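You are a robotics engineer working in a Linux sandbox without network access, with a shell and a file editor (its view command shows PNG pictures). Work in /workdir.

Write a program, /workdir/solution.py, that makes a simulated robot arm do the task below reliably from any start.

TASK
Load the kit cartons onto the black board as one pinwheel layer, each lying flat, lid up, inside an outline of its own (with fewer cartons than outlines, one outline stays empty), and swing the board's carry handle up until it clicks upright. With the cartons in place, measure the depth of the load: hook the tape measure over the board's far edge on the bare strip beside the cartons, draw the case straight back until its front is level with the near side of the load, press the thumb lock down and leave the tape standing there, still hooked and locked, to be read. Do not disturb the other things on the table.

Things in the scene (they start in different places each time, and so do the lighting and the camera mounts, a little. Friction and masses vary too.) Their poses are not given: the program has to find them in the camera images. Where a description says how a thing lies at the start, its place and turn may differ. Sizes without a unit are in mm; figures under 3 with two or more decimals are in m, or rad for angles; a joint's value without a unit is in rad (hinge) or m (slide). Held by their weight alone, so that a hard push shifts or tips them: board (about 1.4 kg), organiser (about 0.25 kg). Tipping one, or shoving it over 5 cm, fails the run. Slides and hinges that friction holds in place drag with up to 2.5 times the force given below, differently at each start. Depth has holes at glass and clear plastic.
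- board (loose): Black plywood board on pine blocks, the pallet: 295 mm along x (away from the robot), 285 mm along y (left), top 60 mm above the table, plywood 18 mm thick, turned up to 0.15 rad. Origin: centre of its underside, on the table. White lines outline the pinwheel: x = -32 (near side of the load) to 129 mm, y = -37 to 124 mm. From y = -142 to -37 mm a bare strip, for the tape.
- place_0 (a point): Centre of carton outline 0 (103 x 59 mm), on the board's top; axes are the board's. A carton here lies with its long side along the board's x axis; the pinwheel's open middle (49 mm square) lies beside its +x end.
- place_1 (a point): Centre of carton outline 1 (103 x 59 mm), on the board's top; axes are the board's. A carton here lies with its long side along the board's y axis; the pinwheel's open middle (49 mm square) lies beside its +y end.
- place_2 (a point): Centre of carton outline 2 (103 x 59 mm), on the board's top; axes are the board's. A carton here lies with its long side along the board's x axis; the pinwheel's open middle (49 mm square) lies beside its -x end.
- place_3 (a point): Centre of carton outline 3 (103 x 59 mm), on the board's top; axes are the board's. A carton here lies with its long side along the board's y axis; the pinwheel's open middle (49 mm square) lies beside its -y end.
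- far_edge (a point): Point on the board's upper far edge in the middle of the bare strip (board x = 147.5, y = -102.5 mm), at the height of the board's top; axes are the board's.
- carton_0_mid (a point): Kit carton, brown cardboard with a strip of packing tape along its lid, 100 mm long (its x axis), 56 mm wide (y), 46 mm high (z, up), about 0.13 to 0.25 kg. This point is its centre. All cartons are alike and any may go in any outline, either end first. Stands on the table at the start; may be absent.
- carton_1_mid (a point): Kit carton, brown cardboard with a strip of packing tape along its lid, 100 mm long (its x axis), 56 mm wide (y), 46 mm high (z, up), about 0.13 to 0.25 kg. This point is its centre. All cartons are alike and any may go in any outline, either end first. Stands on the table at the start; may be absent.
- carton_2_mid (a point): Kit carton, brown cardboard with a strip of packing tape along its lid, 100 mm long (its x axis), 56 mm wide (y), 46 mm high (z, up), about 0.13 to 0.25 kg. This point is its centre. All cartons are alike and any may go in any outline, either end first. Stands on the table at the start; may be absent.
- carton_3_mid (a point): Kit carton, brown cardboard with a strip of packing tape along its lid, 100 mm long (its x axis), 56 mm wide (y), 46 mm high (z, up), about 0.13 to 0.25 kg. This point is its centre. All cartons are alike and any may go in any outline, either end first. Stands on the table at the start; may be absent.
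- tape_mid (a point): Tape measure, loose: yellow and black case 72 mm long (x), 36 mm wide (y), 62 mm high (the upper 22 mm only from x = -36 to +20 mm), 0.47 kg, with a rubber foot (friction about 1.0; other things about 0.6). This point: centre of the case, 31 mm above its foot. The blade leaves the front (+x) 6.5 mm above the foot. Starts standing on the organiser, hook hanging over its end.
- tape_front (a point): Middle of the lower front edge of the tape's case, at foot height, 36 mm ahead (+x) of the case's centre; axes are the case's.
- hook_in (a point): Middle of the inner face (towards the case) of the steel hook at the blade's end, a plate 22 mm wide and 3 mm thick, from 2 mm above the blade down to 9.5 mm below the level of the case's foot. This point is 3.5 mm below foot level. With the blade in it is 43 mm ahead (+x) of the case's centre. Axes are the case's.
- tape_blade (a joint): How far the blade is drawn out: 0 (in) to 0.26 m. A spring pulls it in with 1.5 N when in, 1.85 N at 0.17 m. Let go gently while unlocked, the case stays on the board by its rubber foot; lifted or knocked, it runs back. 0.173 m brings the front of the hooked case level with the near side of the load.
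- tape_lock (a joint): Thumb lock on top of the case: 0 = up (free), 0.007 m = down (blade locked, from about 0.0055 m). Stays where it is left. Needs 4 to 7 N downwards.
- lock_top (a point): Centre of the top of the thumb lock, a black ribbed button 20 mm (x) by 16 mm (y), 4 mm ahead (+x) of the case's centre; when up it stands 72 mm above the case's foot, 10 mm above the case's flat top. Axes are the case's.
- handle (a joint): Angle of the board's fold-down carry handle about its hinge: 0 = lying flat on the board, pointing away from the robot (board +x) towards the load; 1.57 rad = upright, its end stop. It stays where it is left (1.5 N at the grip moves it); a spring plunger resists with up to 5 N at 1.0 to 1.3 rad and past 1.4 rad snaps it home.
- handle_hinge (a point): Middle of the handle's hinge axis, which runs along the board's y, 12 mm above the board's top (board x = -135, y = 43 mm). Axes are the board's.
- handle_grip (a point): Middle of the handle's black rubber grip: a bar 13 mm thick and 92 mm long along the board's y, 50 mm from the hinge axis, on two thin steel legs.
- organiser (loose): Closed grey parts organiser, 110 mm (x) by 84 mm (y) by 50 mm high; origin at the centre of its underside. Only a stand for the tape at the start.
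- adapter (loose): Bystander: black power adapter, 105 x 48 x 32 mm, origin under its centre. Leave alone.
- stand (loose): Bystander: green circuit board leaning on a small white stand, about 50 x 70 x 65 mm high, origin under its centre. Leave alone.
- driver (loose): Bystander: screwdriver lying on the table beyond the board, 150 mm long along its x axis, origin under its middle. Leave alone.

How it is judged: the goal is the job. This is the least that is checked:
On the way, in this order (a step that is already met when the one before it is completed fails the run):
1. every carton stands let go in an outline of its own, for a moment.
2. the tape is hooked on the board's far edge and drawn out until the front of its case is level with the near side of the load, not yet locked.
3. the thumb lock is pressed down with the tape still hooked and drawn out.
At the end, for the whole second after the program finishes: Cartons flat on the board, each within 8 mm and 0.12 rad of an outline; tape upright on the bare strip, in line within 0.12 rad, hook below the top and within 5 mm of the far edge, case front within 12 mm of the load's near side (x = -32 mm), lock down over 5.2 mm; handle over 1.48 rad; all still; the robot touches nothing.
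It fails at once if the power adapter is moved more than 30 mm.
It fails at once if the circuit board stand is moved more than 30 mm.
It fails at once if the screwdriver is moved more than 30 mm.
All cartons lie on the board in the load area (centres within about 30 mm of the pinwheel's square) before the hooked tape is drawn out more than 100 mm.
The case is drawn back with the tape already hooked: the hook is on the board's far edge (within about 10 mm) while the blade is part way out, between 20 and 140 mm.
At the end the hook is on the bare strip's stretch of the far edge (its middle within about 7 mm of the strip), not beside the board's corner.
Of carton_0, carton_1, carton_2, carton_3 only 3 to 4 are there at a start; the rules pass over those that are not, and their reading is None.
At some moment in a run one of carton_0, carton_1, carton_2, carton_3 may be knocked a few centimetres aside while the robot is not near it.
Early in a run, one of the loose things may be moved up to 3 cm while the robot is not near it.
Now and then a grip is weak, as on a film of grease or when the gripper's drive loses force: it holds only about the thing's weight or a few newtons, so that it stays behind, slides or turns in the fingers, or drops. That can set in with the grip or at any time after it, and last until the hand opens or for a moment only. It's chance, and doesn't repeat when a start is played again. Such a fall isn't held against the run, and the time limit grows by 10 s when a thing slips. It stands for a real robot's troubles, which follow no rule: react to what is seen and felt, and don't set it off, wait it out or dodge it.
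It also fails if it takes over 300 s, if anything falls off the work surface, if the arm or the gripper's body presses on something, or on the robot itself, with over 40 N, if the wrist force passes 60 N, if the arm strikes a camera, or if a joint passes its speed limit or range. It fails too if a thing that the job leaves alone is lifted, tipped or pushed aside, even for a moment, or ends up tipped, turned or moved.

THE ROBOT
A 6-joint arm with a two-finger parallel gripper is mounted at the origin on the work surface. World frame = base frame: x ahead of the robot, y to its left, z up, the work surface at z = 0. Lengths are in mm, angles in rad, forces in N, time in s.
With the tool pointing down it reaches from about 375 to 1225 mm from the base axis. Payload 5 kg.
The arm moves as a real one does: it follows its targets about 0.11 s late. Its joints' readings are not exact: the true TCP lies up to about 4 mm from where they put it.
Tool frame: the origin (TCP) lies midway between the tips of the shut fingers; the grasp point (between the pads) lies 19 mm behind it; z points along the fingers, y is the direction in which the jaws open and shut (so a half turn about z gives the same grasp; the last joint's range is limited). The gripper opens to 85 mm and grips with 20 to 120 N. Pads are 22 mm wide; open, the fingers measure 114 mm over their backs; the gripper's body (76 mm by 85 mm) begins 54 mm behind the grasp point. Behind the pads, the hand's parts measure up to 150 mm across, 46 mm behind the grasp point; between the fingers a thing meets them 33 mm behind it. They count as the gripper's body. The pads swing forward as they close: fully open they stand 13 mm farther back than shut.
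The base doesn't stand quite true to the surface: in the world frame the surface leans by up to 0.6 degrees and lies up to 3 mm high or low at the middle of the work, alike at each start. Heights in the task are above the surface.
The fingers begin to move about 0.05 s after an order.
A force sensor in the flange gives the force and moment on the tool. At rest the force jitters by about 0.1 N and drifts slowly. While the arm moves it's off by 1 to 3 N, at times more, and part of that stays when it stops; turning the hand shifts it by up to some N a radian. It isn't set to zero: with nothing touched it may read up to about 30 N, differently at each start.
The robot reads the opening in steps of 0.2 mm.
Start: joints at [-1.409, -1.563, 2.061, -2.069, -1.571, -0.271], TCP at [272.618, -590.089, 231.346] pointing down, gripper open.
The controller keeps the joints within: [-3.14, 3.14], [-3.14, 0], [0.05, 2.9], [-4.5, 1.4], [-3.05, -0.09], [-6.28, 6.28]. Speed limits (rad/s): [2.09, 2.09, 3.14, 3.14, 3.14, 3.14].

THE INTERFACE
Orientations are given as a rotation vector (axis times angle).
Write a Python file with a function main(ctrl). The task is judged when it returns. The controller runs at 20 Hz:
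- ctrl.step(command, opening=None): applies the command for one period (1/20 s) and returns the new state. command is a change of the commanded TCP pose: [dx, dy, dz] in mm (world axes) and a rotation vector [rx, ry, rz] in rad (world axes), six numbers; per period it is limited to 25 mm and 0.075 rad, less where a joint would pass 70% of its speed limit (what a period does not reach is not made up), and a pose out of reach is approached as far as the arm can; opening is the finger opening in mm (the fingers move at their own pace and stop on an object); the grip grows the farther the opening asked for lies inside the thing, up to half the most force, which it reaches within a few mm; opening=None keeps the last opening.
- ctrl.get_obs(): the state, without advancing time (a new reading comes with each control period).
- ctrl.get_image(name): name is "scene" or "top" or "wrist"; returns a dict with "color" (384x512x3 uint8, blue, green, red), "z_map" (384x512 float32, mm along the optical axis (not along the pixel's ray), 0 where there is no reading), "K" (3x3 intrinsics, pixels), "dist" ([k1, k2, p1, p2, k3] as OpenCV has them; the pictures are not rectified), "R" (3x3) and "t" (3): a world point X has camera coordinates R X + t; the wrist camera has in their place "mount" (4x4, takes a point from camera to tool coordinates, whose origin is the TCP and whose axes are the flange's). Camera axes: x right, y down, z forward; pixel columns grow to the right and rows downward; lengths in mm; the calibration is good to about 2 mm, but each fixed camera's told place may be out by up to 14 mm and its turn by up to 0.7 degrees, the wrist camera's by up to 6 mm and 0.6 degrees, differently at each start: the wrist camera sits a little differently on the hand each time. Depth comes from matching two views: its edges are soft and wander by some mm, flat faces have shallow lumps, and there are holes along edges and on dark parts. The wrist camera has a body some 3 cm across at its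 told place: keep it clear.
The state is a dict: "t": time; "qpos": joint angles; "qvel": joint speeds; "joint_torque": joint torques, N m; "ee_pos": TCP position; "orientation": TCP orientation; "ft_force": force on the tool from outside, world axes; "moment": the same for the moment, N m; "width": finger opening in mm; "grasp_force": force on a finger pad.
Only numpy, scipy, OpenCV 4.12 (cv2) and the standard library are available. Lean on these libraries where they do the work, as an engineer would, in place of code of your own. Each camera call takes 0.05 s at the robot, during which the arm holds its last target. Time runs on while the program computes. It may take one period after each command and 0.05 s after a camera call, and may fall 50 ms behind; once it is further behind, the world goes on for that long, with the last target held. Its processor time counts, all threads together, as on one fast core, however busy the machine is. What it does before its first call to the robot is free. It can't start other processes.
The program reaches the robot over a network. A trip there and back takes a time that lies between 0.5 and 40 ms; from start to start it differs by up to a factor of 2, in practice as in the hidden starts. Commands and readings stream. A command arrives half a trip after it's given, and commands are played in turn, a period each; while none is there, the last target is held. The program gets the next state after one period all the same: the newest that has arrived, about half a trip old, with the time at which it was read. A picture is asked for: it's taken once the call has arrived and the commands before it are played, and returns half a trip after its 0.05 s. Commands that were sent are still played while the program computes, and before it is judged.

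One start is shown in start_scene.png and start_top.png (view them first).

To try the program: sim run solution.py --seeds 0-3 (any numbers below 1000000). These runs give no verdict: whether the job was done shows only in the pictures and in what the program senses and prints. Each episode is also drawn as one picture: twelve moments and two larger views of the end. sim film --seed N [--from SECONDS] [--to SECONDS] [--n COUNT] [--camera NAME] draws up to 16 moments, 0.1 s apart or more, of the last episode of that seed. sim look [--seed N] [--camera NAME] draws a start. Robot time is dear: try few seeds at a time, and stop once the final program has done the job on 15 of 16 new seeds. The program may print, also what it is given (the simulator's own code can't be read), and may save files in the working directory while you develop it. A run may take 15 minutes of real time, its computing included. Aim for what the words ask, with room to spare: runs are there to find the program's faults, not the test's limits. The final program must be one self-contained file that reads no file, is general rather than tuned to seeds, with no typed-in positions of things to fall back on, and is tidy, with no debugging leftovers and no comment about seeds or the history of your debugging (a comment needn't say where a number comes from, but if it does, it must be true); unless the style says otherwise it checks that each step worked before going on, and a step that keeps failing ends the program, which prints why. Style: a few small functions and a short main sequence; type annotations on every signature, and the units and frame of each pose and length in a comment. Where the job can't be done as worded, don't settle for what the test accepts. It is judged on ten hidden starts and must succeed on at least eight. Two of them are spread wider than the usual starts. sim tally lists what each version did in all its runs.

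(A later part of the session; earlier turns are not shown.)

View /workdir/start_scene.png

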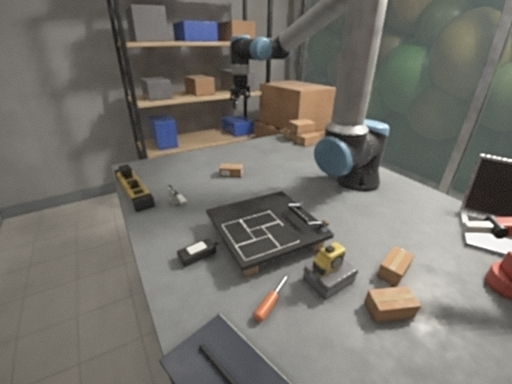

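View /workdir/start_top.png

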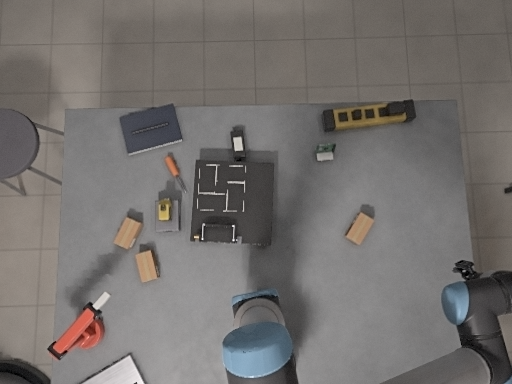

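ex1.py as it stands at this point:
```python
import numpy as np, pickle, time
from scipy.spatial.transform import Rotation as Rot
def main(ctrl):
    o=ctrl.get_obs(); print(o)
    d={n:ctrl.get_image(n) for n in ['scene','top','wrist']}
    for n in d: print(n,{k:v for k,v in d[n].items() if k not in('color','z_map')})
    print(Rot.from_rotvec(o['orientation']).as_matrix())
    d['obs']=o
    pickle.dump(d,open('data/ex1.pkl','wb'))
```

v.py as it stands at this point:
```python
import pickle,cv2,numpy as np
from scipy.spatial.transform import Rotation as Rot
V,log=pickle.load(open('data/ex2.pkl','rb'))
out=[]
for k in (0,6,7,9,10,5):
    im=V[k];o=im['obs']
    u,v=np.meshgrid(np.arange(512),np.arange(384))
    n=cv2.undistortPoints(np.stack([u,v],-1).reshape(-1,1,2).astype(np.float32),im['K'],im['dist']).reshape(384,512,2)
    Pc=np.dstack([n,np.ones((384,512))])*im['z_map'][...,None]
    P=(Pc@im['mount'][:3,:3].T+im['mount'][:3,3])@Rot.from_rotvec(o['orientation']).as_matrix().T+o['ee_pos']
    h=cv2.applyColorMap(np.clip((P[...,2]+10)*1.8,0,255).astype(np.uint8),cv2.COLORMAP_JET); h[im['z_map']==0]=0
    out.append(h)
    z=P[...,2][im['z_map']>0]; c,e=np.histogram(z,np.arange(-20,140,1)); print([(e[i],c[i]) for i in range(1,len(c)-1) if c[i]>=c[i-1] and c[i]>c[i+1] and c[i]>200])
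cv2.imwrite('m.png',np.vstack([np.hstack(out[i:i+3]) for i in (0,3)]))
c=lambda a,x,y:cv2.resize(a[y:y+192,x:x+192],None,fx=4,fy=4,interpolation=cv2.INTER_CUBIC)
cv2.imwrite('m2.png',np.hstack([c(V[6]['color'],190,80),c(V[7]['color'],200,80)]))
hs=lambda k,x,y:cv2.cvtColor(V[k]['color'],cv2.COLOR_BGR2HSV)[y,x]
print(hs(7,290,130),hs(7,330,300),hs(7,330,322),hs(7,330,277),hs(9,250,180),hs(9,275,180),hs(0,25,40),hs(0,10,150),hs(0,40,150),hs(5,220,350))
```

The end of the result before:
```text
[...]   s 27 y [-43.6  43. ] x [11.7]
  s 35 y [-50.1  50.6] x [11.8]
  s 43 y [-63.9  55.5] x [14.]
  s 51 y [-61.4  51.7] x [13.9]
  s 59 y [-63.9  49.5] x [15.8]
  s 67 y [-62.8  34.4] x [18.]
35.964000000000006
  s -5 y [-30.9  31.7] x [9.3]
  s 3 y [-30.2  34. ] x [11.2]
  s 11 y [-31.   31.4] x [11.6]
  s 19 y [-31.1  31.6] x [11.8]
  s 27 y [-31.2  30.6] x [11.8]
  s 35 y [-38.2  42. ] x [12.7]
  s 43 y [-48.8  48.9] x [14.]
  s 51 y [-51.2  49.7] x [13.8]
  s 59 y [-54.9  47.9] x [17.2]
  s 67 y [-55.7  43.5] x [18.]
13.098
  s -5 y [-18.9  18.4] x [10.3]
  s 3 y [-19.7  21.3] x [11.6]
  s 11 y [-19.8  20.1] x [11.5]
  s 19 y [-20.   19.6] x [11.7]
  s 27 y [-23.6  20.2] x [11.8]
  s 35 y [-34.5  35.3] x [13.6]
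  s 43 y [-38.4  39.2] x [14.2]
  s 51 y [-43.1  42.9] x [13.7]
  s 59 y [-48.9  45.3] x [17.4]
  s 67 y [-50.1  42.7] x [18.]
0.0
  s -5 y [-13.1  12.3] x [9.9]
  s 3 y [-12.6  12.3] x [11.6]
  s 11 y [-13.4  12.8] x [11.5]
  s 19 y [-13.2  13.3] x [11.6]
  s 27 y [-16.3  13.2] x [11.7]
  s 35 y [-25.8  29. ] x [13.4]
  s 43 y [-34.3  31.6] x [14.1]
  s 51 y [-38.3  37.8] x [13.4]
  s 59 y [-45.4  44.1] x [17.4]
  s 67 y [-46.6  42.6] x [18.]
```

```bash
cd /workdir; cat > solution.py <<'E'
"""Load the cartons as a pinwheel, raise the carry handle and measure the load with the tape.

Lengths are in mm, angles in rad, forces in N, times in s. A pose is a 4x4 matrix that takes points
from a thing's own frame to the world frame, unless a comment names another. The frames are:
  board   origin in the middle of its top, x away from the robot, z up
  carton  origin in the middle of its lid, x along it, z up
  tape    origin in the middle of the case's flat-top level, x towards the hook, z up
  tool    origin at the TCP, z along the fingers, y across the jaws, the camera on the +x side
"""
from dataclasses import dataclass
from itertools import product
from typing import Any, Callable

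import cv2
import numpy as np
from numpy.linalg import inv, norm
from scipy import ndimage
from scipy.optimize import least_squares
from scipy.spatial.transform import Rotation

Array = np.ndarray
cv2.setNumThreads(1)

# Board frame, mm. The outlines (x, y, yaw) are in an order that leaves the most room for the fingers.
BOARD_HALF = np.array([147.5, 142.5])
BOARD_HEIGHT = 60.0
OUTLINES = [(18.0, -9.0, 0.0), (-4.0, 74.0, np.pi / 2), (79.0, 96.0, 0.0), (101.0, 13.0, np.pi / 2)]
LOAD_NEAR_X = -32.0
STRIP_Y = -102.5
HINGE = np.array([-135.0, 43.0, 12.0])
HANDLE_ARM, BAR_RADIUS = 50.0, 6.5

# Carton and tape frames, mm.
CARTON_HALF = np.array([50.0, 28.0])
CARTON_HEIGHT = 46.0
CARTON_BITE = 27.0  # TCP below the lid
TAPE_HALF = np.array([36.0, 18.0])
TAPE_HEIGHT = 62.0
TAPE_BITE = 32.0  # TCP below the case's top
HOOK_X, HOOK_DROP = 43.0, 9.5  # ahead of the case's middle; below its foot
LOCK_X, LOCK_UP, LOCK_DOWN = 4.0, 10.0, 3.0

# World frame, mm.
TRAVEL_Z = 190.0  # the empty hand clears everything at this TCP height
PERIOD = 0.05
FINGERS_DOWN = np.diag([1.0, -1.0, -1.0, 1.0])  # tool frame to the frame of an upright thing


class StepFailed(Exception):
    """A step of the job could not be done."""


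# ---------------------------------------------------------------- geometry

def pose(x: float = 0, y: float = 0, z: float = 0, yaw: float = 0, pitch: float = 0) -> Array:
    """Pose shifted by x, y, z (mm), turned about z and then about its own y (rad)."""
    return rigid(np.r_[x, y, z, Rotation.from_euler("ZY", [yaw, pitch]).as_rotvec()])


def rigid(vector: Array) -> Array:
    """Pose from a position (mm) followed by a rotation vector (rad)."""
    matrix = np.eye(4)
    matrix[:3, :3] = Rotation.from_rotvec(vector[3:6]).as_matrix()
    matrix[:3, 3] = vector[:3]
    return matrix


def apply(transform: Array, points: Array) -> Array:
    """Points (..., 3; mm) taken through a pose."""
    return points @ transform[:3, :3].T + transform[:3, 3]


def yaw_of(frame: Array) -> float:
    """Heading (rad) of a pose's x axis."""
    return float(np.arctan2(frame[1, 0], frame[0, 0]))


def tilt_of(frame: Array) -> float:
    """Angle (rad) between a pose's z axis and its parent's."""
    return float(np.arccos(np.clip(frame[2, 2], -1, 1)))


def wrap(angle: float, period: float = 2 * np.pi) -> float:
    """The equivalent angle (rad) nearest to zero."""
    return (angle + period / 2) % period - period / 2


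def at_height(frame: Array, z: float) -> Array:
    """The pose moved straight up or down to world height z (mm)."""
    return pose(z=z - frame[2, 3]) @ frame


def box_distance(points: Array, half: Array) -> Array:
    """Distance (mm, negative inside) of the points' x, y from a centred rectangle's rim."""
    over = np.abs(points[..., :2]) - half
    return norm(np.maximum(over, 0), axis=-1) + np.minimum(over.max(axis=-1), 0)


def fit_plane(points: Array, scale: float = 1.0) -> Array:
    """Pose of the roughly level plane that most points lie on, within about `scale` mm."""
    points = points[::max(1, len(points) // 1500)]
    middle = np.median(points, axis=0)
    local = points - middle
    a, b, c = least_squares(lambda p: local[:, :2] @ p[:2] + p[2] - local[:, 2], np.zeros(3),
                            loss="cauchy", f_scale=scale).x
    return rigid(np.r_[middle + [0, 0, c], np.arctan(b), -np.arctan(a), 0])


# ---------------------------------------------------------------- the robot

@dataclass
class View:
    """One picture as a coloured point cloud."""
    local: Array  # (rows, columns, 3), camera frame, mm; NaN where there is no depth
    hsv: Array
    camera: Array  # the camera's pose

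    def points(self, frame: Array) -> Array:
        """The cloud (mm) in the given frame."""
        return apply((inv(frame) @ self.camera).astype(np.float32), self.local)

    def brown(self) -> Array:
        """Mask of the pixels that look like cardboard or its packing tape."""
        return cv2.inRange(self.hsv, (7, 30, 40), (22, 170, 255)) > 0

    def yellow(self) -> Array:
        """Mask of the pixels that look like the tape's case."""
        return cv2.inRange(self.hsv, (23, 60, 60), (35, 255, 255)) > 0


class Robot:
    """Smooth and force-guarded moves, the gripper and the cameras."""

    def __init__(self, ctrl: Any) -> None:
        self.ctrl = ctrl
        self.state = ctrl.get_obs()
        self.home = self.tool()  # out of the top camera's way
        self.target = self.home  # the commanded tool pose
        self.mount_fix = np.eye(4)  # true wrist camera frame to the told one
        self.rays: dict[str, Array] = {}

    def tool(self) -> Array:
        """The measured tool pose."""
        return rigid(np.r_[self.state["ee_pos"], self.state["orientation"]])

    def step(self, goal: Array, opening: float | None = None) -> None:
        """Command a nearby tool pose, and an opening (mm), for one period."""
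        turn = Rotation.from_matrix(goal[:3, :3] @ self.target[:3, :3].T).as_rotvec()
        self.state = self.ctrl.step(np.r_[goal[:3, 3] - self.target[:3, 3], turn], opening)
        self.target = goal

    def wait(self, seconds: float, opening: float | None = None) -> Array:
        """Hold still; returns the force on the tool (world axes) at the end."""
        forces = []
        for _ in range(round(seconds / PERIOD)):
            self.step(self.target, opening)
            forces.append(self.state["ft_force"])
        return np.mean(forces[-3:], axis=0)

    def move(self, goal: Array, speed: float = 300.0, opening: float | None = None) -> None:
        """Go straight to a tool pose, peaking at `speed` mm/s, without winding up the last joint."""
        start = self.target
        shift = goal[:3, 3] - start[:3, 3]
        spin = wrap(yaw_of(goal) - yaw_of(start))
        if abs(spin) > 0.5 and abs(self.state["qpos"][5] - spin) > 4.2:
            spin -= np.copysign(2 * np.pi, spin)
        lean = Rotation.from_matrix((inv(start) @ pose(yaw=-spin) @ goal)[:3, :3]).as_rotvec()
        seconds = max(1.5 * norm(shift) / speed, 1.5 * (abs(spin) + norm(lean)) / 1.3,
                      np.sqrt(norm(shift) / 250), PERIOD)
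        for t in np.linspace(0, 1, int(np.ceil(seconds / PERIOD)) + 1)[1:]:
            s = t * t * (3 - 2 * t)
            between = pose(yaw=s * spin) @ start @ rigid(np.r_[0, 0, 0, s * lean])
            between[:3, 3] = start[:3, 3] + s * shift
            self.step(between, opening)

    def travel(self, goal: Array, opening: float | None = None) -> None:
        """Take the empty hand up clear of everything, then to a high tool pose."""
        if self.target[2, 3] < TRAVEL_Z - 10:
            self.move(at_height(self.target, TRAVEL_Z))
        self.move(goal, 380.0, opening)

    def descend(self, z: float, speed: float, limit: float) -> bool:
        """Go down at `speed` mm/s to world height z; stops and returns True at `limit` N of push."""
        rest = self.wait(0.35)[2]
        steps = max(1, int(np.ceil(abs(self.target[2, 3] - z) / (speed * PERIOD))))
        for height in np.r_[np.linspace(self.target[2, 3], z, steps + 1)[1:], [z] * 4]:
            self.step(at_height(self.target, height))
            if self.state["ft_force"][2] - rest > limit:
                self.step(at_height(self.target, self.state["ee_pos"][2]))
                return True
        return False

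    def view(self, name: str) -> View:
        """Take a picture with the named camera, the arm at rest."""
        self.wait(0.35)
        image = self.ctrl.get_image(name)
        depth = image["z_map"]
        if name not in self.rays:
            pixels = np.indices(depth.shape, np.float32)[::-1].reshape(2, -1).T
            flat = cv2.undistortPoints(pixels[:, None].copy(), image["K"], image["dist"])
            self.rays[name] = cv2.convertPointsToHomogeneous(flat).reshape(*depth.shape, 3)
        depth = np.where(depth > 0, depth, cv2.medianBlur(depth, 5))
        if name == "wrist":
            camera = self.tool() @ image["mount"] @ self.mount_fix
        else:
            camera = inv(rigid(np.r_[image["t"], Rotation.from_matrix(image["R"]).as_rotvec()]))
        return View(self.rays[name] * np.where(depth > 0, depth, np.nan)[..., None],
                    cv2.cvtColor(image["color"], cv2.COLOR_BGR2HSV), camera)

    def look(self, spot: Array, distance: float) -> View:
        """Wrist picture of the origin of the pose `spot`, with the TCP `distance` mm along its z."""
        self.travel(spot @ pose(-10, 0, distance) @ FINGERS_DOWN, 85.0)
        return self.view("wrist")


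# ---------------------------------------------------------------- seeing the board

def rough_board(view: View) -> Array:
    """The board's pose in the top camera's picture, as the largest raised patch of its height."""
    points = view.points(np.eye(4))
    ahead = box_distance(points - [550, 0, 0], np.array([330, 600])) < 0
    table = fit_plane(points[ahead & (np.abs(points[..., 2]) < 35)], 3.0)
    points = view.points(table)
    raised = np.abs(ndimage.median_filter(np.nan_to_num(points[..., 2]), 3) - BOARD_HEIGHT) < 7
    labels, count = ndimage.label(ndimage.binary_opening(ahead & raised, iterations=3))
    if count == 0:
        raise StepFailed("the top camera does not show the board")
    patch = points[labels == 1 + np.argmax(np.bincount(labels.ravel())[1:])]
    (x, y), _, degrees = cv2.minAreaRect(patch[:, :2])
    return table @ pose(x, y, BOARD_HEIGHT, wrap(np.radians(degrees), np.pi / 2))


def board_samples(view: View, guess: Array) -> tuple[Array, Array]:
    """Points (camera frame, mm) on the face and on the rim of the board's top, near a guessed pose."""
    points = view.points(guess)
    outside = box_distance(points, BOARD_HALF)
    inner = points[(outside < -10) & (np.abs(points[..., 2]) < 25)]
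    if len(inner) < 2000:
        raise StepFailed("the board is not where it was last seen")
    height = view.points(guess @ fit_plane(inner))[..., 2]
    face = (np.abs(height) < 5) & (outside < 45)
    rim = face & ndimage.binary_dilation(height < -5)
    return view.local[ndimage.binary_erosion(face, iterations=4)][::200], view.local[rim][::2]


def fit_board(views: list[View], guess: Array) -> tuple[Array, Array, float]:
    """The board's pose, the camera's correction and the worst view's misfit (mm).

    The correction is only solved for when there are several views.
    """
    samples = [board_samples(view, guess) for view in views]
    stiffness = np.repeat([0.3, 100.0], 3) * (1 if len(views) > 1 else 1000)

    def misfits(p: Array) -> list[Array]:
        parts = []
        for view, (face, rim) in zip(views, samples):
            to_board = inv(guess @ rigid(p[:6])) @ view.camera @ rigid(p[6:])
            parts += [apply(to_board, face)[:, 2], box_distance(apply(to_board, rim), BOARD_HALF - 0.8)]
        return parts

    p = np.zeros(12)
    for loss in ("soft_l1", "cauchy"):
        p = least_squares(lambda q: np.concatenate(misfits(q) + [q[6:] * stiffness]), p,
                          loss=loss, x_scale="jac", max_nfev=40).x
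    return guess @ rigid(p[:6]), rigid(p[6:]), max(np.percentile(np.abs(m), 70) for m in misfits(p))


def handle_angle(view: View, board: Array) -> float:
    """The handle's angle (rad), from where the surface of its grip is seen."""
    points = view.points(board) - HINGE
    side = points[(np.abs(points[..., 1]) < 35) & (points[..., 2] > -6)][:, [0, 2]]
    side = side[np.abs(norm(side, axis=1) - HANDLE_ARM) < 2 * BAR_RADIUS]
    if len(side) < 50:
        raise StepFailed("the handle's grip is not in sight")
    angles = np.arange(-0.05, 1.7, 0.01)
    bars = HANDLE_ARM * np.c_[np.cos(angles), np.sin(angles)]
    misfit = np.abs(norm(side[:, None] - bars, axis=2) - BAR_RADIUS)
    return float(angles[np.argmin(np.minimum(misfit, 3).sum(axis=0))])


# ---------------------------------------------------------------- seeing cartons and the tape

def blobs(points: Array, mask: Array, pixels: int) -> list[Array]:
    """The middle (in the points' frame, mm) of each patch of the mask with enough pixels."""
    labels, _ = ndimage.label(mask)
    sizes = np.bincount(labels.ravel())
    return [np.median(points[labels == i], axis=0) for i in np.flatnonzero(sizes >= pixels) if i > 0]


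def lid_guesses(lids: Array) -> list[Array]:
    """Poses of the whole lids in a level set of points, by template matching; they may touch."""
    cell = 2.0  # mm
    corner = lids[:, :2].min(axis=0) - 70
    index = np.round((lids[:, :2] - corner) / cell).astype(int)
    grid = np.zeros(index.max(axis=0) + 36, np.float32)
    grid[index[:, 0], index[:, 1]] = 1
    window = np.dstack([*(np.indices((61, 61)) - 30) * cell, np.zeros((61, 61))])
    yaws = np.radians(np.arange(0, 180, 3))
    rims = [box_distance(apply(pose(yaw=-yaw), window), CARTON_HALF) for yaw in yaws]
    kernels = [((rim < -1) * 1.0 - ((rim > 0) & (rim < 4))) / np.sum(rim < -1) for rim in rims]
    found = []
    while grid.sum() * cell ** 2 > 4000:
        scores = np.array([cv2.filter2D(grid, -1, kernel) for kernel in kernels])
        k, i, j = np.unravel_index(np.argmax(scores), scores.shape)
        if scores[k, i, j] < 0.78:
            break
        found.append(pose(*(corner + cell * np.array([i, j])), np.median(lids[:, 2]), yaws[k]))
        grid[i - 30:i + 31, j - 30:j + 31][rims[k] < 0] = 0
    return found


def refine_lid(view: View, guess: Array) -> Array:
    """A carton's pose, fitted to the places near the guess where its lid drops away."""
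    points = view.points(guess)
    outside = box_distance(points, CARTON_HALF)
    height = points[..., 2] - np.median(points[outside < -5, 2])
    rim = points[(np.abs(height) < 4) & (np.abs(outside) < 3.5) & ndimage.binary_dilation(height < -4)]
    x, y, yaw = least_squares(
        lambda p: box_distance(apply(inv(pose(p[0], p[1], 0, p[2])), rim), CARTON_HALF - 0.6),
        np.zeros(3), loss="cauchy", x_scale=[1, 1, 0.02]).x
    return guess @ pose(x, y, np.median(points[outside < -5, 2]), yaw)


def find_cartons(view: View, board: Array) -> list[Array]:
    """Poses of the cartons that lie flat on the table or the board in a wrist picture."""
    points = view.points(board)
    cartons = []
    for level in (CARTON_HEIGHT - BOARD_HEIGHT, CARTON_HEIGHT):
        lids = points[view.brown() & (np.abs(points[..., 2] - level) < 5)]
        if len(lids) > 2000:
            cartons += [refine_lid(view, board @ guess) for guess in lid_guesses(lids)]
    return cartons


def outline_of(carton: Array, board: Array) -> int | None:
    """Index of the outline that the carton lies well inside, if any."""
    for i, (x, y, yaw) in enumerate(OUTLINES):
        error = inv(board @ pose(x, y, CARTON_HEIGHT, yaw)) @ carton
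        if norm(error[:3, 3]) < 4.5 and abs(wrap(yaw_of(error), np.pi)) < 0.06:
            return i
    return None


def held_carton(robot: Robot) -> Array | None:
    """Pose of the carton in the tool frame, or None when the hand shows none."""
    view = robot.view("wrist")
    hand = robot.tool() @ FINGERS_DOWN
    points = view.points(hand)
    inner = ndimage.binary_erosion(view.brown(), iterations=2)
    lid = points[inner & (np.abs(points[..., 1]) < 20) & (norm(points, axis=2) < 90) & (points[..., 2] > -30)]
    if robot.state["width"] < 50 or len(lid) < 500:
        return None
    plane = fit_plane(lid)
    lid = apply(inv(plane), lid)
    front = np.percentile(lid[np.abs(lid[:, 2]) < 2, 0], 99.5) + 1
    return FINGERS_DOWN @ plane @ pose(front - CARTON_HALF[0], -plane[1, 3])


def find_tape(view: View, near: Array) -> Array | None:
    """The tape's pose, if its case is seen standing within about 70 mm of the upright pose `near`."""
    points = view.points(near)
    case = points[ndimage.binary_erosion(view.yellow(), iterations=2) & (norm(points, axis=2) < 110)]
    if len(case) < 500:
        return None
    plane = fit_plane(case[case[:, 2] > np.percentile(case[:, 2], 95) - 10], 0.5)
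    case = apply(inv(plane), case)
    case = case[case[:, 2] > -30]
    (x, y), size, degrees = cv2.minAreaRect(case[:, :2].astype(np.float32))
    frame = pose(x, y, 0, np.radians(degrees) + (np.pi / 2 if size[0] < size[1] else 0))
    case = apply(inv(frame), case)
    step = case[case[:, 2] < -15, 0]
    if len(step) < 50 or not 26 < min(size) < 42:
        return None
    sign = np.sign(np.median(step))
    front = np.percentile(sign * case[:, 0], 99.5) + 1.5
    return near @ plane @ frame @ pose(yaw=0 if sign > 0 else np.pi) @ pose(front - TAPE_HALF[0])


def lock_height(view: View, tape: Array) -> float:
    """How far (mm) the thumb lock stands above the case's top."""
    points = view.points(tape @ pose(LOCK_X))
    return float(np.median(points[(box_distance(points, np.array([6, 4])) < 0) & (points[..., 2] > -5), 2]))


def blade_hooked(view: View, board: Array, tape: Array) -> bool:
    """Whether the blade is seen to run from a drawn-back case to the strip's far edge."""
    points = view.points(board @ pose(BOARD_HALF[0] - 10, STRIP_Y))
    there = points[box_distance(points, np.array([6, 5])) < 0, 2]
    drawn = (inv(board) @ tape)[0, 3] + HOOK_X < BOARD_HALF[0] - 25
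    return bool(drawn and len(there) > 10 and 3 < np.median(there) < 12)


# ---------------------------------------------------------------- the cell

class Cell:
    """The robot, with the board's last known pose and the top camera's correction."""

    def __init__(self, ctrl: Any) -> None:
        self.robot = Robot(ctrl)
        self.board = rough_board(self.robot.view("top"))
        self.top_board = self.board
        self.top_fix = np.eye(4)  # world as the top camera has it, to the true world

    def calibrate(self) -> None:
        """Correct both cameras' told places by viewing the board from several sides."""
        for _ in range(3):
            self.inspect()
            views = [self.robot.look(self.board @ pose(0, 0, 0, yaw, pitch), 290)
                     for yaw, pitch in ((-1.3, 0.15), (0, -0.35), (1.3, 0.15))]
            self.board, fix, misfit = fit_board(views, self.board)
            if misfit < 1.6:
                self.robot.mount_fix = fix
                self.top_fix = self.board @ inv(self.top_board)
                return
        raise StepFailed("the wrist camera's views of the board do not agree")

    def inspect(self) -> View:
        """Picture the whole board from above and bring its pose up to date."""
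        for _ in range(3):
            view = self.robot.look(self.board @ pose(-15, 0, 0, 0, -0.12), 270)
            before = self.board
            self.board, _, misfit = fit_board([view], before)
            if misfit < 2 and norm(self.board[:3, 3] - before[:3, 3]) < 30:
                return view
        raise StepFailed("the board's outline cannot be made out")

    def survey(self) -> View:
        """The top camera's picture."""
        view = self.robot.view("top")
        view.camera = self.top_fix @ view.camera
        return view

    def spots(self, colour: Callable[[View], Array], pixels: int) -> list[Array]:
        """Poses (board axes) of the raised patches of a colour in the top camera's picture."""
        view = self.survey()
        points = view.points(self.board)
        reach = box_distance(view.points(pose(520)), np.array([360, 680])) < 0
        raised = (points[..., 2] > 28 - BOARD_HEIGHT) & (points[..., 2] < 110)
        return [self.board @ pose(*middle) for middle in blobs(points, colour(view) & reach & raised, pixels)]


# ---------------------------------------------------------------- loading the cartons

def others(view: View, thing: Array, half: Array) -> Array:
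    """World points (mm) of everything in a wrist picture but the hand and the given thing."""
    points = view.points(thing)[::2, ::2]
    keep = (box_distance(points, half) > 3) & (view.local[::2, ::2, 2] > 175)
    return apply(thing, points[keep])


def hand_room(obstacles: Array, tool: Array, opening: float) -> float:
    """Least sideways gap (mm) between world points and the hand coming down to a tool pose."""
    points = apply(inv(tool), obstacles)
    points = points[points[:, 2] < 4]
    half = np.where(points[:, 2:] > -34, [12, opening / 2 + 14], [19, 48 + opening / 3])
    half[points[:, 2] < -68, 0] = 39
    gaps = np.r_[box_distance(points, half), [50.0] * 4]
    return float(np.partition(gaps, 3)[3])


def plan_transfer(carton: Array, seen: View, goal: Array, seen_goal: View) -> tuple[float, Array, Array, float]:
    """The room (mm), tool poses for picking and placing, and opening (mm) that suit a move best."""
    at_pick, at_goal = (others(view, carton, CARTON_HALF) for view in (seen, seen_goal))
    at_pick = at_pick[norm(at_pick[:, :2] - carton[:2, 3], axis=1) < 130]
    at_goal = at_goal[norm(at_goal[:, :2] - goal[:2, 3], axis=1) < 130]
    ends = (np.eye(4), pose(yaw=np.pi))
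    plans = []
    for offset, opening, end, goal_end in product((0, 12, -12, 24, -24, 32, -32), (72, 64), ends, ends):
        grip = pose(offset, 0, -CARTON_BITE) @ FINGERS_DOWN
        pick, place = carton @ end @ grip, goal @ goal_end @ grip
        room = min(hand_room(at_pick, pick, opening), hand_room(at_goal, place, 64))
        turning = abs(yaw_of(pick)) + abs(yaw_of(place)) + abs(yaw_of(pick) - yaw_of(place))
        plans.append((min(room, 5) - abs(offset) / 20 + opening / 8 - turning / 20, room, pick, place, opening))
    return max(plans, key=lambda plan: plan[0])[1:]


def take(robot: Robot, tool: Array, opening: float, width: float) -> bool:
    """Come down to a tool pose and grip; True if a thing `width` mm wide is between the pads."""
    robot.travel(at_height(tool, max(TRAVEL_Z, tool[2, 3] + 60)), opening)
    robot.move(pose(z=42) @ tool)
    if robot.descend(tool[2, 3], 35.0, 8.0):
        return False
    robot.wait(0.6, width - 15)
    return abs(robot.state["width"] - width) < 4


def let_go(robot: Robot, opening: float) -> None:
    """Open to `opening` mm and draw the fingers straight up."""
    robot.wait(0.5, opening)
    robot.move(pose(z=45) @ robot.target, 120.0)


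def transfer(cell: Cell, pick: Array, place: Array, opening: float) -> None:
    """Try to carry a carton between two tool poses; the caller looks at what came of it."""
    robot = cell.robot
    if not take(robot, pick, opening, 2 * CARTON_HALF[1]):
        print("missed a carton")
        return let_go(robot, opening)
    gripped = held_carton(robot)
    carry_z = cell.board[2, 3] + 100
    robot.move(at_height(pick, carry_z), 200.0)
    held = held_carton(robot)
    print("DBG held", None if held is None else ((FINGERS_DOWN @ held)[:3, 3].round(1), round(tilt_of(FINGERS_DOWN @ held), 3)), None if gripped is None else (FINGERS_DOWN @ gripped)[:3, 3].round(1))
    if held is not None:
        robot.move(at_height(place, carry_z), 250.0)
        held = held_carton(robot)
        print("DBG held", None if held is None else ((FINGERS_DOWN @ held)[:3, 3].round(1), round(tilt_of(FINGERS_DOWN @ held), 3)))
    if held is None or gripped is None:
        print("a carton slipped out of the hand")
        return let_go(robot, opening)
    place = place @ gripped @ inv(held)
    robot.move(pose(z=CARTON_HEIGHT + 8) @ place)
    t = robot.descend(place[2, 3] + 6, 22.0, 7.0) or robot.descend(place[2, 3] - 5, 8.0, 5.0)
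    print("DBG set down", t, (robot.target[2, 3] - place[2, 3]).round(1))
    let_go(robot, 64.0)


def loose_carton(cell: Cell) -> tuple[Array, View] | None:
    """Pose and close picture of a carton off the board, or None when there is none."""
    for clear_view in (False, True):
        if clear_view:
            cell.robot.travel(cell.robot.home)
        spots = [spot for spot in cell.spots(View.brown, 120)
                 if box_distance((inv(cell.board) @ spot)[:3, 3], BOARD_HALF) > 0]
        for spot in spots:
            view = cell.robot.look(spot, 165)
            cartons = find_cartons(view, cell.board)
            if cartons:
                return min(cartons, key=lambda carton: norm(carton[:3, 3] - spot[:3, 3])), view
    if spots:
        raise StepFailed("a carton does not lie flat")
    return None


def load_cartons(cell: Cell) -> None:
    """Move cartons until every one is seen inside an outline."""
    for _ in range(10):
        view = cell.inspect()
        cartons = [c for c in find_cartons(view, cell.board) if (inv(cell.board) @ c)[2, 3] > 0]
        print("DBG", round(cell.robot.state["t"], 1), cell.board[:3, 3].round(1), [((inv(cell.board) @ c)[:3, 3].round(1).tolist(), round(wrap(yaw_of(inv(cell.board) @ c), np.pi / 2), 3)) for c in cartons])
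        taken = [outline_of(carton, cell.board) for carton in cartons]
        found = (cartons[taken.index(None)], view) if None in taken else loose_carton(cell)
        if found is None:
            return
        x, y, yaw = next(outline for i, outline in enumerate(OUTLINES) if i not in taken)
        room, pick, place, opening = plan_transfer(*found, cell.board @ pose(x, y, CARTON_HEIGHT, yaw), view)
        print("DBG room", round(room, 1), opening)
        transfer(cell, pick, place, opening)
    raise StepFailed("the cartons would not stay in their outlines")


# ---------------------------------------------------------------- the handle

def at_bar(board: Array, angle: float, back: float = 0.0) -> Array:
    """Tool pose with the jaws across the grip at a handle angle, `back` mm nearer the robot."""
    x, y, z = HINGE + HANDLE_ARM * np.array([np.cos(angle), 0, np.sin(angle)])
    return board @ pose(x - back, y, z - 9, np.pi / 2) @ FINGERS_DOWN


def raise_handle(cell: Cell) -> None:
    """Pinch the grip to lift it halfway, then push it home with one finger."""
    robot, opening, halfway = cell.robot, 34.0, 0.8
    for attempt in range(5):
        angle = handle_angle(cell.inspect(), cell.board)
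        print("DBG handle", angle, cell.board[:3, 3].round(1))
        if angle > 1.49:
            return
        if attempt == 4:
            break
        start = at_bar(cell.board, angle)
        robot.travel(at_height(start, TRAVEL_Z), opening)
        robot.move(pose(z=22) @ start)
        robot.descend(start[2, 3], 15.0, 6.0)
        if angle < halfway:
            robot.wait(0.5, 2 * BAR_RADIUS - 1.5)
            for between in np.arange(angle, halfway, 0.025):
                robot.step(at_bar(cell.board, between))
            robot.wait(0.5, opening)
        slack = opening / 2 - BAR_RADIUS
        robot.move(at_bar(cell.board, max(angle, halfway), slack), 40.0)
        for between in np.arange(max(angle, halfway), 1.52, 0.02):
            robot.step(at_bar(cell.board, between, slack))
        robot.wait(0.3)
        robot.move(at_bar(cell.board, np.pi / 2), 40.0)
    raise StepFailed("the handle does not stay upright")


# ---------------------------------------------------------------- the tape

def on_strip(board: Array, x: float) -> Array:
    """The tape's pose when it stands on the bare strip with its middle at board x (mm)."""
    return board @ pose(x, STRIP_Y, TAPE_HEIGHT)


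def search_tape(cell: Cell) -> tuple[Array, View]:
    """Pose and close picture of the tape, wherever it stands."""
    cell.robot.travel(cell.robot.home)
    for spot in sorted(cell.spots(View.yellow, 40), key=lambda s: norm(s[:3, 3] - cell.board[:3, 3])):
        view = cell.robot.look(spot, 130)
        tape = find_tape(view, spot)
        if tape is not None:
            return tape, view
    raise StepFailed("the tape measure is nowhere to be seen upright")


def held_tape(robot: Robot) -> Array | None:
    """Pose of the tape in the tool frame, or None when the hand shows none."""
    view = robot.view("wrist")
    tape = find_tape(view, robot.tool() @ FINGERS_DOWN @ pose(z=TAPE_BITE))
    if tape is None or robot.state["width"] < 30:
        return None
    held = inv(robot.tool() @ FINGERS_DOWN) @ tape
    print("DBG tape held", held[:3, 3].round(1), Rotation.from_matrix(held[:3, :3]).as_rotvec().round(3))
    return FINGERS_DOWN @ pose(held[0, 3], 0, held[2, 3], 0, np.arctan2(held[0, 2], held[2, 2]))


def hook_tape(cell: Cell) -> bool:
    """Carry the held tape to the strip and lower its hook beyond the far edge; False if it slips."""
    robot = cell.robot
    edge = on_strip(cell.board, BOARD_HALF[0] - HOOK_X + 8)
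    crosses_load = (inv(cell.board) @ robot.target)[1, 3] > STRIP_Y + 20
    carry_z = edge[2, 3] - TAPE_BITE + HOOK_DROP + (82 if crosses_load else 22)
    robot.move(at_height(robot.target, carry_z), 120.0)
    held = held_tape(robot)
    if held is None:
        return False
    robot.move(at_height(edge @ inv(held), carry_z), 200.0)
    robot.move(pose(z=HOOK_DROP + 10) @ edge @ inv(held), 120.0)
    held = held_tape(robot)
    if held is None:
        return False
    goal = edge @ inv(held)
    robot.move(pose(z=HOOK_DROP + 6) @ goal)
    t = robot.descend(goal[2, 3] - 5, 10.0, 7.0)
    print("DBG tape down", t, (robot.target[2, 3] - goal[2, 3]).round(1))
    return True


def draw_back(cell: Cell) -> None:
    """Draw the held tape, standing on the strip, back to the load's near side and stand it there."""
    robot = cell.robot
    held = held_tape(robot)
    if held is None:
        return
    standing_z = (inv(cell.board) @ robot.target @ held)[2, 3]
    goal = cell.board @ pose(LOAD_NEAR_X - TAPE_HALF[0], STRIP_Y, standing_z) @ inv(held)
    robot.move(pose(z=2) @ robot.target)
    robot.move(pose(z=2) @ goal, 60.0)
    t = robot.descend(goal[2, 3] - 2, 6.0, 6.0)
    print("DBG tape set", t, (robot.target[2, 3] - goal[2, 3]).round(1))


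def check_strip(cell: Cell) -> tuple[Array | None, bool, bool, View]:
    """The tape's pose if it is on the strip, whether it is hooked, whether it is drawn level, and the picture."""
    view = cell.inspect()
    goal = on_strip(cell.board, LOAD_NEAR_X - TAPE_HALF[0])
    tape = find_tape(view, goal)
    if tape is None:
        return None, False, False, view
    error = inv(goal) @ tape
    hooked = blade_hooked(view, cell.board, tape)
    print("DBG strip", round(cell.robot.state["t"], 1), error[:3, 3].round(1), round(yaw_of(error), 3), round(tilt_of(error), 3), hooked, lock_height(view, tape), cell.board[:3, 3].round(1))
    level = norm(error[:3, 3]) < 6 and abs(yaw_of(error)) < 0.07 and tilt_of(error) < 0.07
    return tape, hooked, hooked and level, view


def lay_out_tape(cell: Cell) -> Array:
    """Hook the tape and draw it level with the load; returns its pose."""
    tape, hooked = None, False
    for _ in range(5):
        if tape is None:
            tape, view = search_tape(cell)
            hooked = blade_hooked(view, cell.board, tape)
        grip = pose(*apply(tape, np.array([-2, 0, -TAPE_BITE])), yaw_of(tape)) @ FINGERS_DOWN
        if take(cell.robot, grip, 54.0, 2 * TAPE_HALF[1]) and (hooked or hook_tape(cell)):
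            draw_back(cell)
        let_go(cell.robot, 54.0)
        tape, hooked, level, _ = check_strip(cell)
        if level:
            return tape
    raise StepFailed("the tape could not be hooked and drawn level with the load")


def lock_tape(cell: Cell, tape: Array) -> None:
    """Press the thumb lock with the shut fingertips until it is seen to be down."""
    for push in (20.0, 26.0, 30.0):
        button = tape @ pose(LOCK_X, 0, LOCK_UP)
        tool = pose(*button[:3, 3], yaw_of(tape)) @ FINGERS_DOWN
        cell.robot.travel(at_height(tool, TRAVEL_Z), 0.0)
        cell.robot.move(pose(z=6) @ tool)
        t = cell.robot.descend(tool[2, 3] - 12, 5.0, push)
        print("DBG press", t, (cell.robot.target[2, 3] - tool[2, 3]).round(1))
        cell.robot.move(pose(z=25) @ tool, 60.0)
        tape, _, level, view = check_strip(cell)
        if not level:
            raise StepFailed("the tape shifted while its lock was pressed")
        if lock_height(view, tape) < LOCK_DOWN + 1.3:
            return
    raise StepFailed("the thumb lock does not go down")


def main(ctrl: Any) -> None:
    """Do the job, or stop and say why."""
    try:
        cell = Cell(ctrl)
        cell.calibrate()
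        load_cartons(cell)
        raise_handle(cell)
        lock_tape(cell, lay_out_tape(cell))
        print("done")
    except StepFailed as reason:
        print(f"stopped: {reason}")
E
cat > rec.py <<'E'

_main=main
def main(ctrl):
    import pickle,traceback
    class W:
        def __init__(s): s.log=[];s.ims=[];s.o=ctrl.get_obs()
        def get_obs(s): return ctrl.get_obs()
        def step(s,c,op=None):
            s.o=ctrl.step(c,op); s.log.append((s.o,op)); return s.o
        def get_image(s,n):
            im=ctrl.get_image(n); s.ims.append((n,im,s.o)); return im
    w=W(); key=int(abs(w.o['ft_force'][0])*1e4)
    print('key',key)
    try: _main(w)
    except Exception: print(traceback.format_exc())
    pickle.dump((w.log,w.ims),open(f'data/r{key}.pkl','wb'))
E
cat > go.sh <<'E'
cat solution.py rec.py > dev.py; sim run dev.py --seeds $1 | tee data/last.txt
python3 - <<'P'
import re,os
for s,k in re.findall(r'seed (\d+): .*?key (\d+)',open('data/last.txt').read(),re.S):
    if os.path.exists(f'data/r{k}.pkl'): os.replace(f'data/r{k}.pkl',f'data/s{s}.pkl')
P
E
cat > off.py <<'E'
import pickle,numpy as np,cv2,time
from solution import *
np.set_printoptions(suppress=True,precision=3,linewidth=170)
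def mk(n,im,o,fix=np.eye(4)):
    class C:
        def get_obs(s): return o
        def step(s,*a): return o
        def get_image(s,n): return im
    r=Robot(C()); r.mount_fix=fix; return r
def vw(n,im,o,fix=np.eye(4)): return mk(n,im,o,fix).view(n)
E
cat > t.py <<'E'
from off import *
d=pickle.load(open('data/ex1.pkl','rb'));V,_=pickle.load(open('data/ex2.pkl','rb'))
t=time.time();top=vw('top',d['top'],d['obs']);B=rough_board(top);print(B,time.time()-t)
W=[vw('wrist',v,v['obs']) for v in V]
t=time.time();B,f,m=fit_board(W[:1],B);print(B,m,time.time()-t)
t=time.time();B,f,m=fit_board([W[i] for i in (0,2,3,5)],B);print(B,f,m,time.time()-t)
W=[vw('wrist',v,v['obs'],f) for v in V]
print(handle_angle(W[0],B))
for k in (7,8,9,10):
    t=time.time();print([(c[:3,3],yaw_of(c)) for c in find_cartons(W[k],B)],time.time()-t)
for k in (6,7):
    c=find_tape(W[k],pose(610,-180,100));print(c[:3,3],yaw_of(c),tilt_of(c),lock_height(W[k],c))
c=find_cartons(W[9],B)[0];t=time.time();print(plan_transfer(c,W[9],B@pose(18,-9,46),W[0]),time.time()-t)
E
python3 t.py
```

```text
Traceback (most recent call last):
  File "/workdir/t.py", line 3, in <module>
    t=time.time();top=vw('top',d['top'],d['obs']);B=rough_board(top);print(B,time.time()-t)
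                                                    ~~~~~~~~~~~^^^^^
  File "/workdir/solution.py", line 229, in rough_board
    (x, y), _, degrees = cv2.minAreaRect(patch[:, :2])
                         ~~~~~~~~~~~~~~~^^^^^^^^^^^^^^
cv2.error: OpenCV(4.12.0) /io/opencv/modules/imgproc/src/convhull.cpp:143: error: (-215:Assertion failed) total >= 0 && (depth == CV_32F || depth == CV_32S) in function 'convexHull'
```

```bash
cd /workdir; sed -i 's/cv2.minAreaRect(patch\[:, :2\])/cv2.minAreaRect(patch[np.isfinite(patch[:, 0]), :2].copy())/' solution.py; python3 t.py
```

```text
[[  0.99   -0.139   0.005 544.963]
 [  0.139   0.99   -0.013  83.023]
 [ -0.003   0.014   1.     51.973]
 [  0.      0.      0.      1.   ]] 0.320436954498291
[[  0.991  -0.133   0.005 552.548]
 [  0.133   0.991  -0.002  62.625]
 [ -0.004   0.002   1.     64.807]
 [  0.      0.      0.      1.   ]] 1.3092765602863607 0.18001437187194824
[[  0.992  -0.127   0.001 556.302]
 [  0.127   0.992   0.     57.578]
 [ -0.001   0.      1.     62.979]
 [  0.      0.      0.      1.   ]] [[ 1.    -0.007  0.001  4.436]
 [ 0.007  1.    -0.003 -2.615]
 [-0.001  0.003  1.     0.521]
 [ 0.     0.     0.     1.   ]] 1.490737040274348 0.4080324172973633
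0.16000000000000003
[(array([ 526.616, -306.32 ,   48.848]), 2.0837132506459075)] 0.5345590114593506
[(array([ 525.914, -306.933,   48.684]), 2.085143540377155)] 0.50394606590271
[(array([603.516, 298.528,  49.652]), 3.0740093634719625)] 0.654029369354248
[(array([450.922, 414.708,  50.365]), 0.0803775588426665), (array([352.582, 303.166,  50.144]), 1.8673679059186603), (array([602.668, 297.803,  50.018]), 3.0665656039574434)] 2.1569817066192627
[ 632.19  -204.922  113.889] 0.5795238058476949 0.01607614020787667 10.735198974609375
[ 633.477 -203.067  113.946] 0.5372713440097839 0.020362539776578353 10.78765869140625
(-10.98453967850503, array([[  0.998,  -0.068,  -0.001, 635.428],
       [ -0.068,  -0.998,  -0.   , 296.365],
       [ -0.001,   0.   ,  -1.   ,  22.634],
       [  0.   ,   0.   ,   0.   ,   1.   ]]), array([[ -0.992,  -0.127,  -0.001, 543.57 ],
       [ -0.127,   0.992,  -0.   ,  46.873],
       [  0.001,   0.   ,  -1.   ,  81.987],
       [  0.   ,   0.   ,   0.   ,   1.   ]]), 72) 0.12248492240905762
```

```bash
cd /workdir; cat > plot.py <<'E'
import cv2,numpy as np
def scat(P,xr,yr,s=8,c=None):
    im=np.full((int((yr[1]-yr[0])*s),int((xr[1]-xr[0])*s),3),255,np.uint8)
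    for x in range(int(np.ceil(xr[0]/10)*10),int(xr[1]),10): im[:,int((x-xr[0])*s)]=(150 if x==0 else 220)
    for y in range(int(np.ceil(yr[0]/10)*10)+0,int(yr[1]),10): im[min(int((yr[1]-y)*s),len(im)-1)]=(150 if y==0 else 220)
    for i,(x,y) in enumerate(P):
        if np.isfinite(x): cv2.circle(im,(int((x-xr[0])*s),int((yr[1]-y)*s)),1,(0,0,0) if c is None else tuple(int(v) for v in c[i]),-1)
    return im
E
cat >> t.py <<'E'
from plot import scat
o=[];o2=[]
for k in (0,5,3):
    P=W[k].points(B)-HINGE;P=P[(abs(P[...,1])<35)&(abs(P[...,0]-50)<30)];o.append(scat(P[:,[0,2]],(10,90),(-20,30),6))
for k in (6,7):
    c=find_tape(W[k],pose(610,-180,100));P=W[k].points(c);m=norm(P,axis=2)<70;y=W[k].yellow()[m];P=P[m]
    col=np.where(y[:,None],[0,140,255],[0,0,0]);u=P[:,2]>-35
    o2.append(np.vstack([scat(P[u][:,:2],(-60,60),(-30,30),6,col[u]),scat(P[abs(P[:,1])<12][:,[0,2]],(-60,60),(-70,20),6,col[abs(P[:,1])<12])]))
cv2.imwrite('m.png',np.vstack([np.hstack(o),np.hstack(o2)]))
E
python3 t.py >/dev/null
```

View /workdir/m.png

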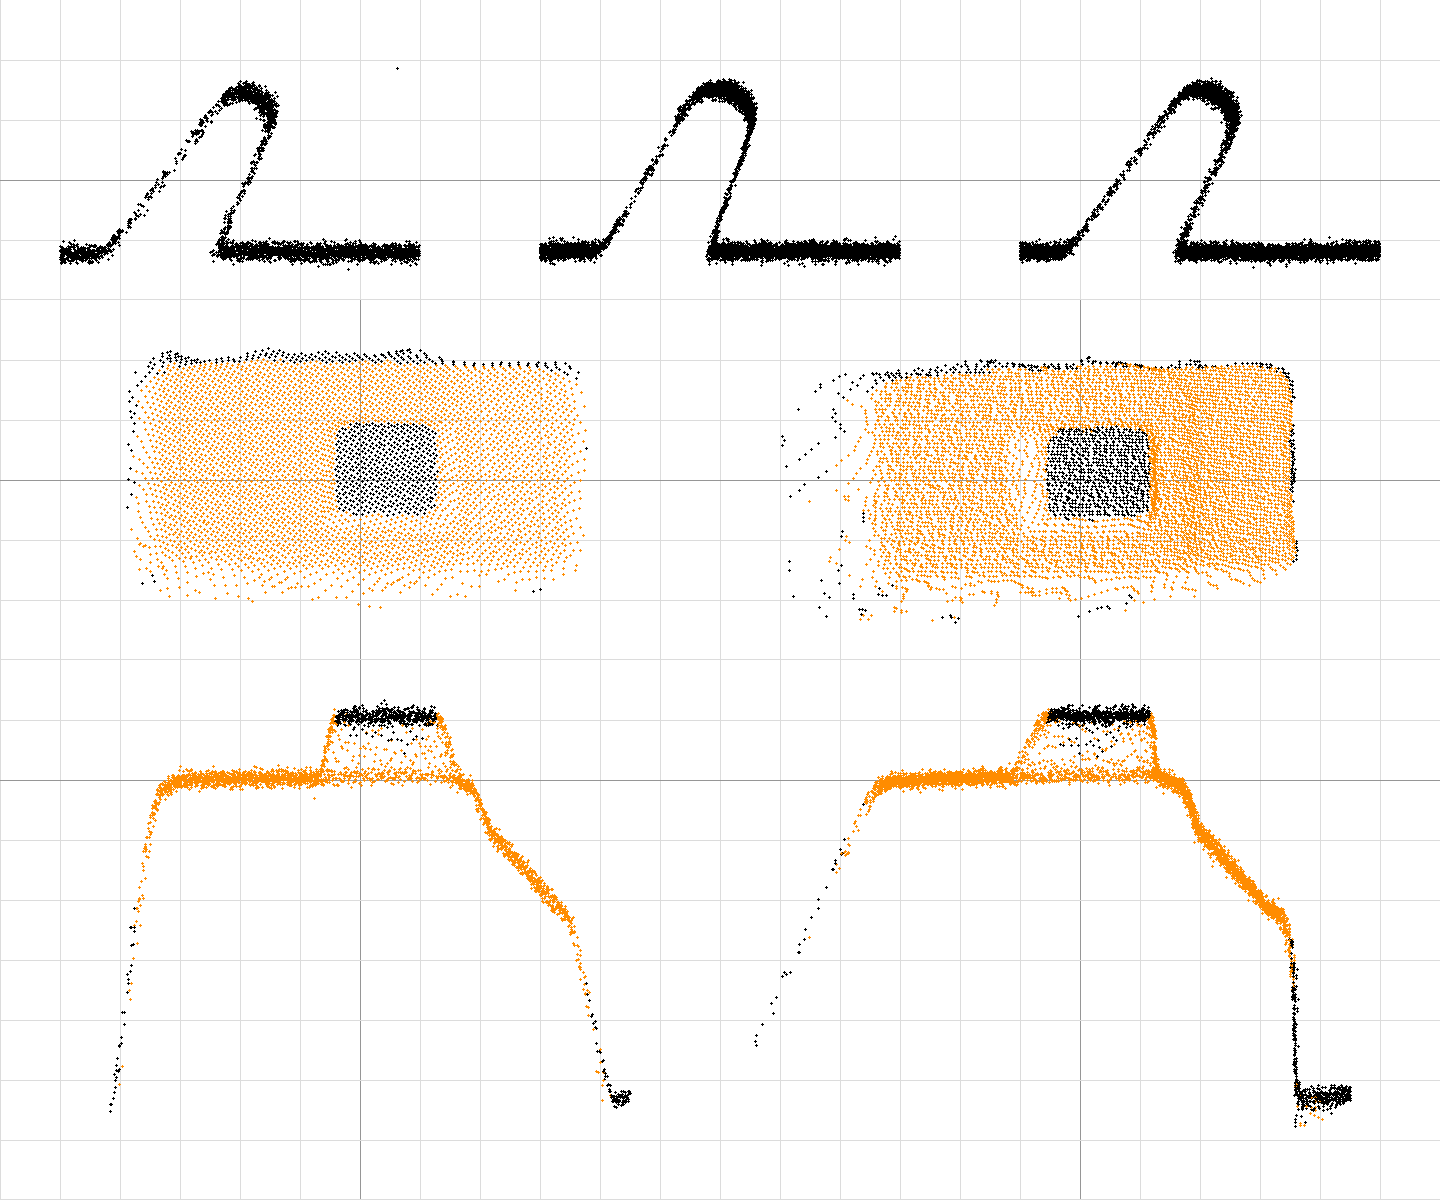

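```bash
cd /workdir; cat > ed.py <<'E'
import re
def rep(a,b,n=1):
    s=open('solution.py').read(); assert s.count(a)>=1,a; open('solution.py','w').write(s.replace(a,b) if n==0 else s.replace(a,b,n))
def fn(name,new):
    s=open('solution.py').read()
    m=re.search(r'^def '+name+r'\(.*?(?=\n\n\n|\n\Z)',s,re.S|re.M); assert m,name
    open('solution.py','w').write(s[:m.start()]+new.strip('\n')+s[m.end() + (0 if new.strip() else 3):])
E
cat > e.py <<'E'
from ed import *
fn('lid_guesses','''
def lid_guesses(lids: Array) -> list[Array]:
    """Poses of the whole lids in a level set of points, by template matching; they may touch."""
    cell = 2.0  # mm
    corner = lids[:, :2].min(axis=0) - 10
    index = np.round((lids[:, :2] - corner) / cell).astype(int)
    grid = np.zeros(index.max(axis=0) + 6, np.float32)
    grid[index[:, 0], index[:, 1]] = 1
    window = np.dstack([*(np.indices((61, 61)) - 30) * cell, np.zeros((61, 61))])
    yaws = np.radians(np.arange(0, 180, 4))
    scores = []
    for yaw in yaws:
        rim = box_distance(apply(pose(yaw=-yaw), window), CARTON_HALF)
        kernel = ((rim < -1) * 1.0 - ((rim > 0) & (rim < 4))) / np.sum(rim < -1)
        scores.append(cv2.filter2D(grid, -1, kernel.astype(np.float32), borderType=cv2.BORDER_CONSTANT))
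    best, turn = np.max(scores, axis=0), yaws[np.argmax(scores, axis=0)]
    places = np.dstack([corner + cell * np.dstack(np.indices(grid.shape)), np.full(grid.shape, np.median(lids[:, 2]))])
    found = []
    while best.max() > 0.78:
        peak = np.unravel_index(np.argmax(best), best.shape)
        found.append(pose(*places[peak], turn[peak]))
        best[box_distance(apply(inv(found[-1]), places), CARTON_HALF) < 22] = 0
    return found
''')
fn('find_tape','''
def find_tape(view: View, near: Array, aligned: bool = False) -> Array | None:
    """The tape's pose, if it is seen standing around the upright pose `near`.

    With `aligned`, its heading is known to be that of `near`.
    """
    points = view.points(near)
    case = view.yellow() & (norm(points, axis=2) < 110)
    if case.sum() < 500:
        return None
    level = near @ fit_plane(points[case & (points[..., 2] > np.percentile(points[case, 2], 90) - 8)], 0.5)
    points = view.points(level)
    top = case & (np.abs(points[..., 2]) < 2.5)
    inner = ndimage.binary_erosion(top, iterations=2)
    button = points[ndimage.binary_fill_holes(case) & ~case & (points[..., 2] > 1.5) & (points[..., 2] < 14)]
    if inner.sum() < 200 or len(button) < 60:
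        return None
    lean = fit_plane(points[inner], 0.5)
    middle = np.median(apply(inv(lean), button), axis=0)
    face = np.r_[points[top], button][:, :2]
    along = np.linalg.eigh(np.cov(face.T))[1][:, 1]
    along *= np.sign(along @ (np.median(button, axis=0)[:2] - face.mean(axis=0)))
    yaw = 0.0 if aligned else np.arctan2(along[1], along[0])
    return level @ lean @ pose(middle[0], middle[1], 0, yaw) @ pose(-LOCK_X)
''')
rep("pose(z=TAPE_BITE))","pose(z=TAPE_BITE), aligned=True)")
rep('''    keep = (box_distance(points, half) > 3) & (view.local[::2, ::2, 2] > 175)
''','''    hand = ndimage.binary_dilation(view.local[::2, ::2, 2] < 175, iterations=5)
    keep = (box_distance(points, half) > 3) & ~hand
''')
E
python3 e.py; python3 t.py | tail -22
```

```text
 [  0.      0.      0.      1.   ]] 1.3092765602863607 0.16097593307495117
[[  0.992  -0.127   0.001 556.302]
 [  0.127   0.992   0.     57.578]
 [ -0.001   0.      1.     62.979]
 [  0.      0.      0.      1.   ]] [[ 1.    -0.007  0.001  4.436]
 [ 0.007  1.    -0.003 -2.615]
 [-0.001  0.003  1.     0.521]
 [ 0.     0.     0.     1.   ]] 1.490737040274348 0.4327840805053711
0.16000000000000003
[(array([ 526.627, -306.314,   48.848]), 2.083726513770943)] 0.31535863876342773
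[(array([ 525.917, -306.94 ,   48.683]), 2.085218869662718)] 0.31029772758483887
[(array([603.516, 298.528,  49.652]), 3.0740093634719625)] 0.4196434020996094
[(array([450.922, 414.708,  50.365]), 0.0803775588426665), (array([352.591, 303.152,  50.148]), 1.867850496909284), (array([602.693, 297.791,  50.02 ]), 3.065865803797865)] 0.5996625423431396
[ 631.486 -203.023  114.003] 0.5827527378523334 0.01613288489272994 10.541885375976562
[ 632.173 -202.515  114.075] 0.5882790859364931 0.01803298735569921 10.660415649414062
(1.6127471923828125, array([[  0.998,  -0.068,  -0.001, 591.529],
       [ -0.068,  -0.998,  -0.   , 299.336],
       [ -0.001,   0.   ,  -1.   ,  22.659],
       [  0.   ,   0.   ,   0.   ,   1.   ]]), array([[  0.992,   0.127,  -0.001, 563.408],
       [  0.127,  -0.992,  -0.   ,  49.414],
       [ -0.001,  -0.   ,  -1.   ,  81.976],
       [  0.   ,   0.   ,   0.   ,   1.   ]]), 72) 0.12614750862121582
```

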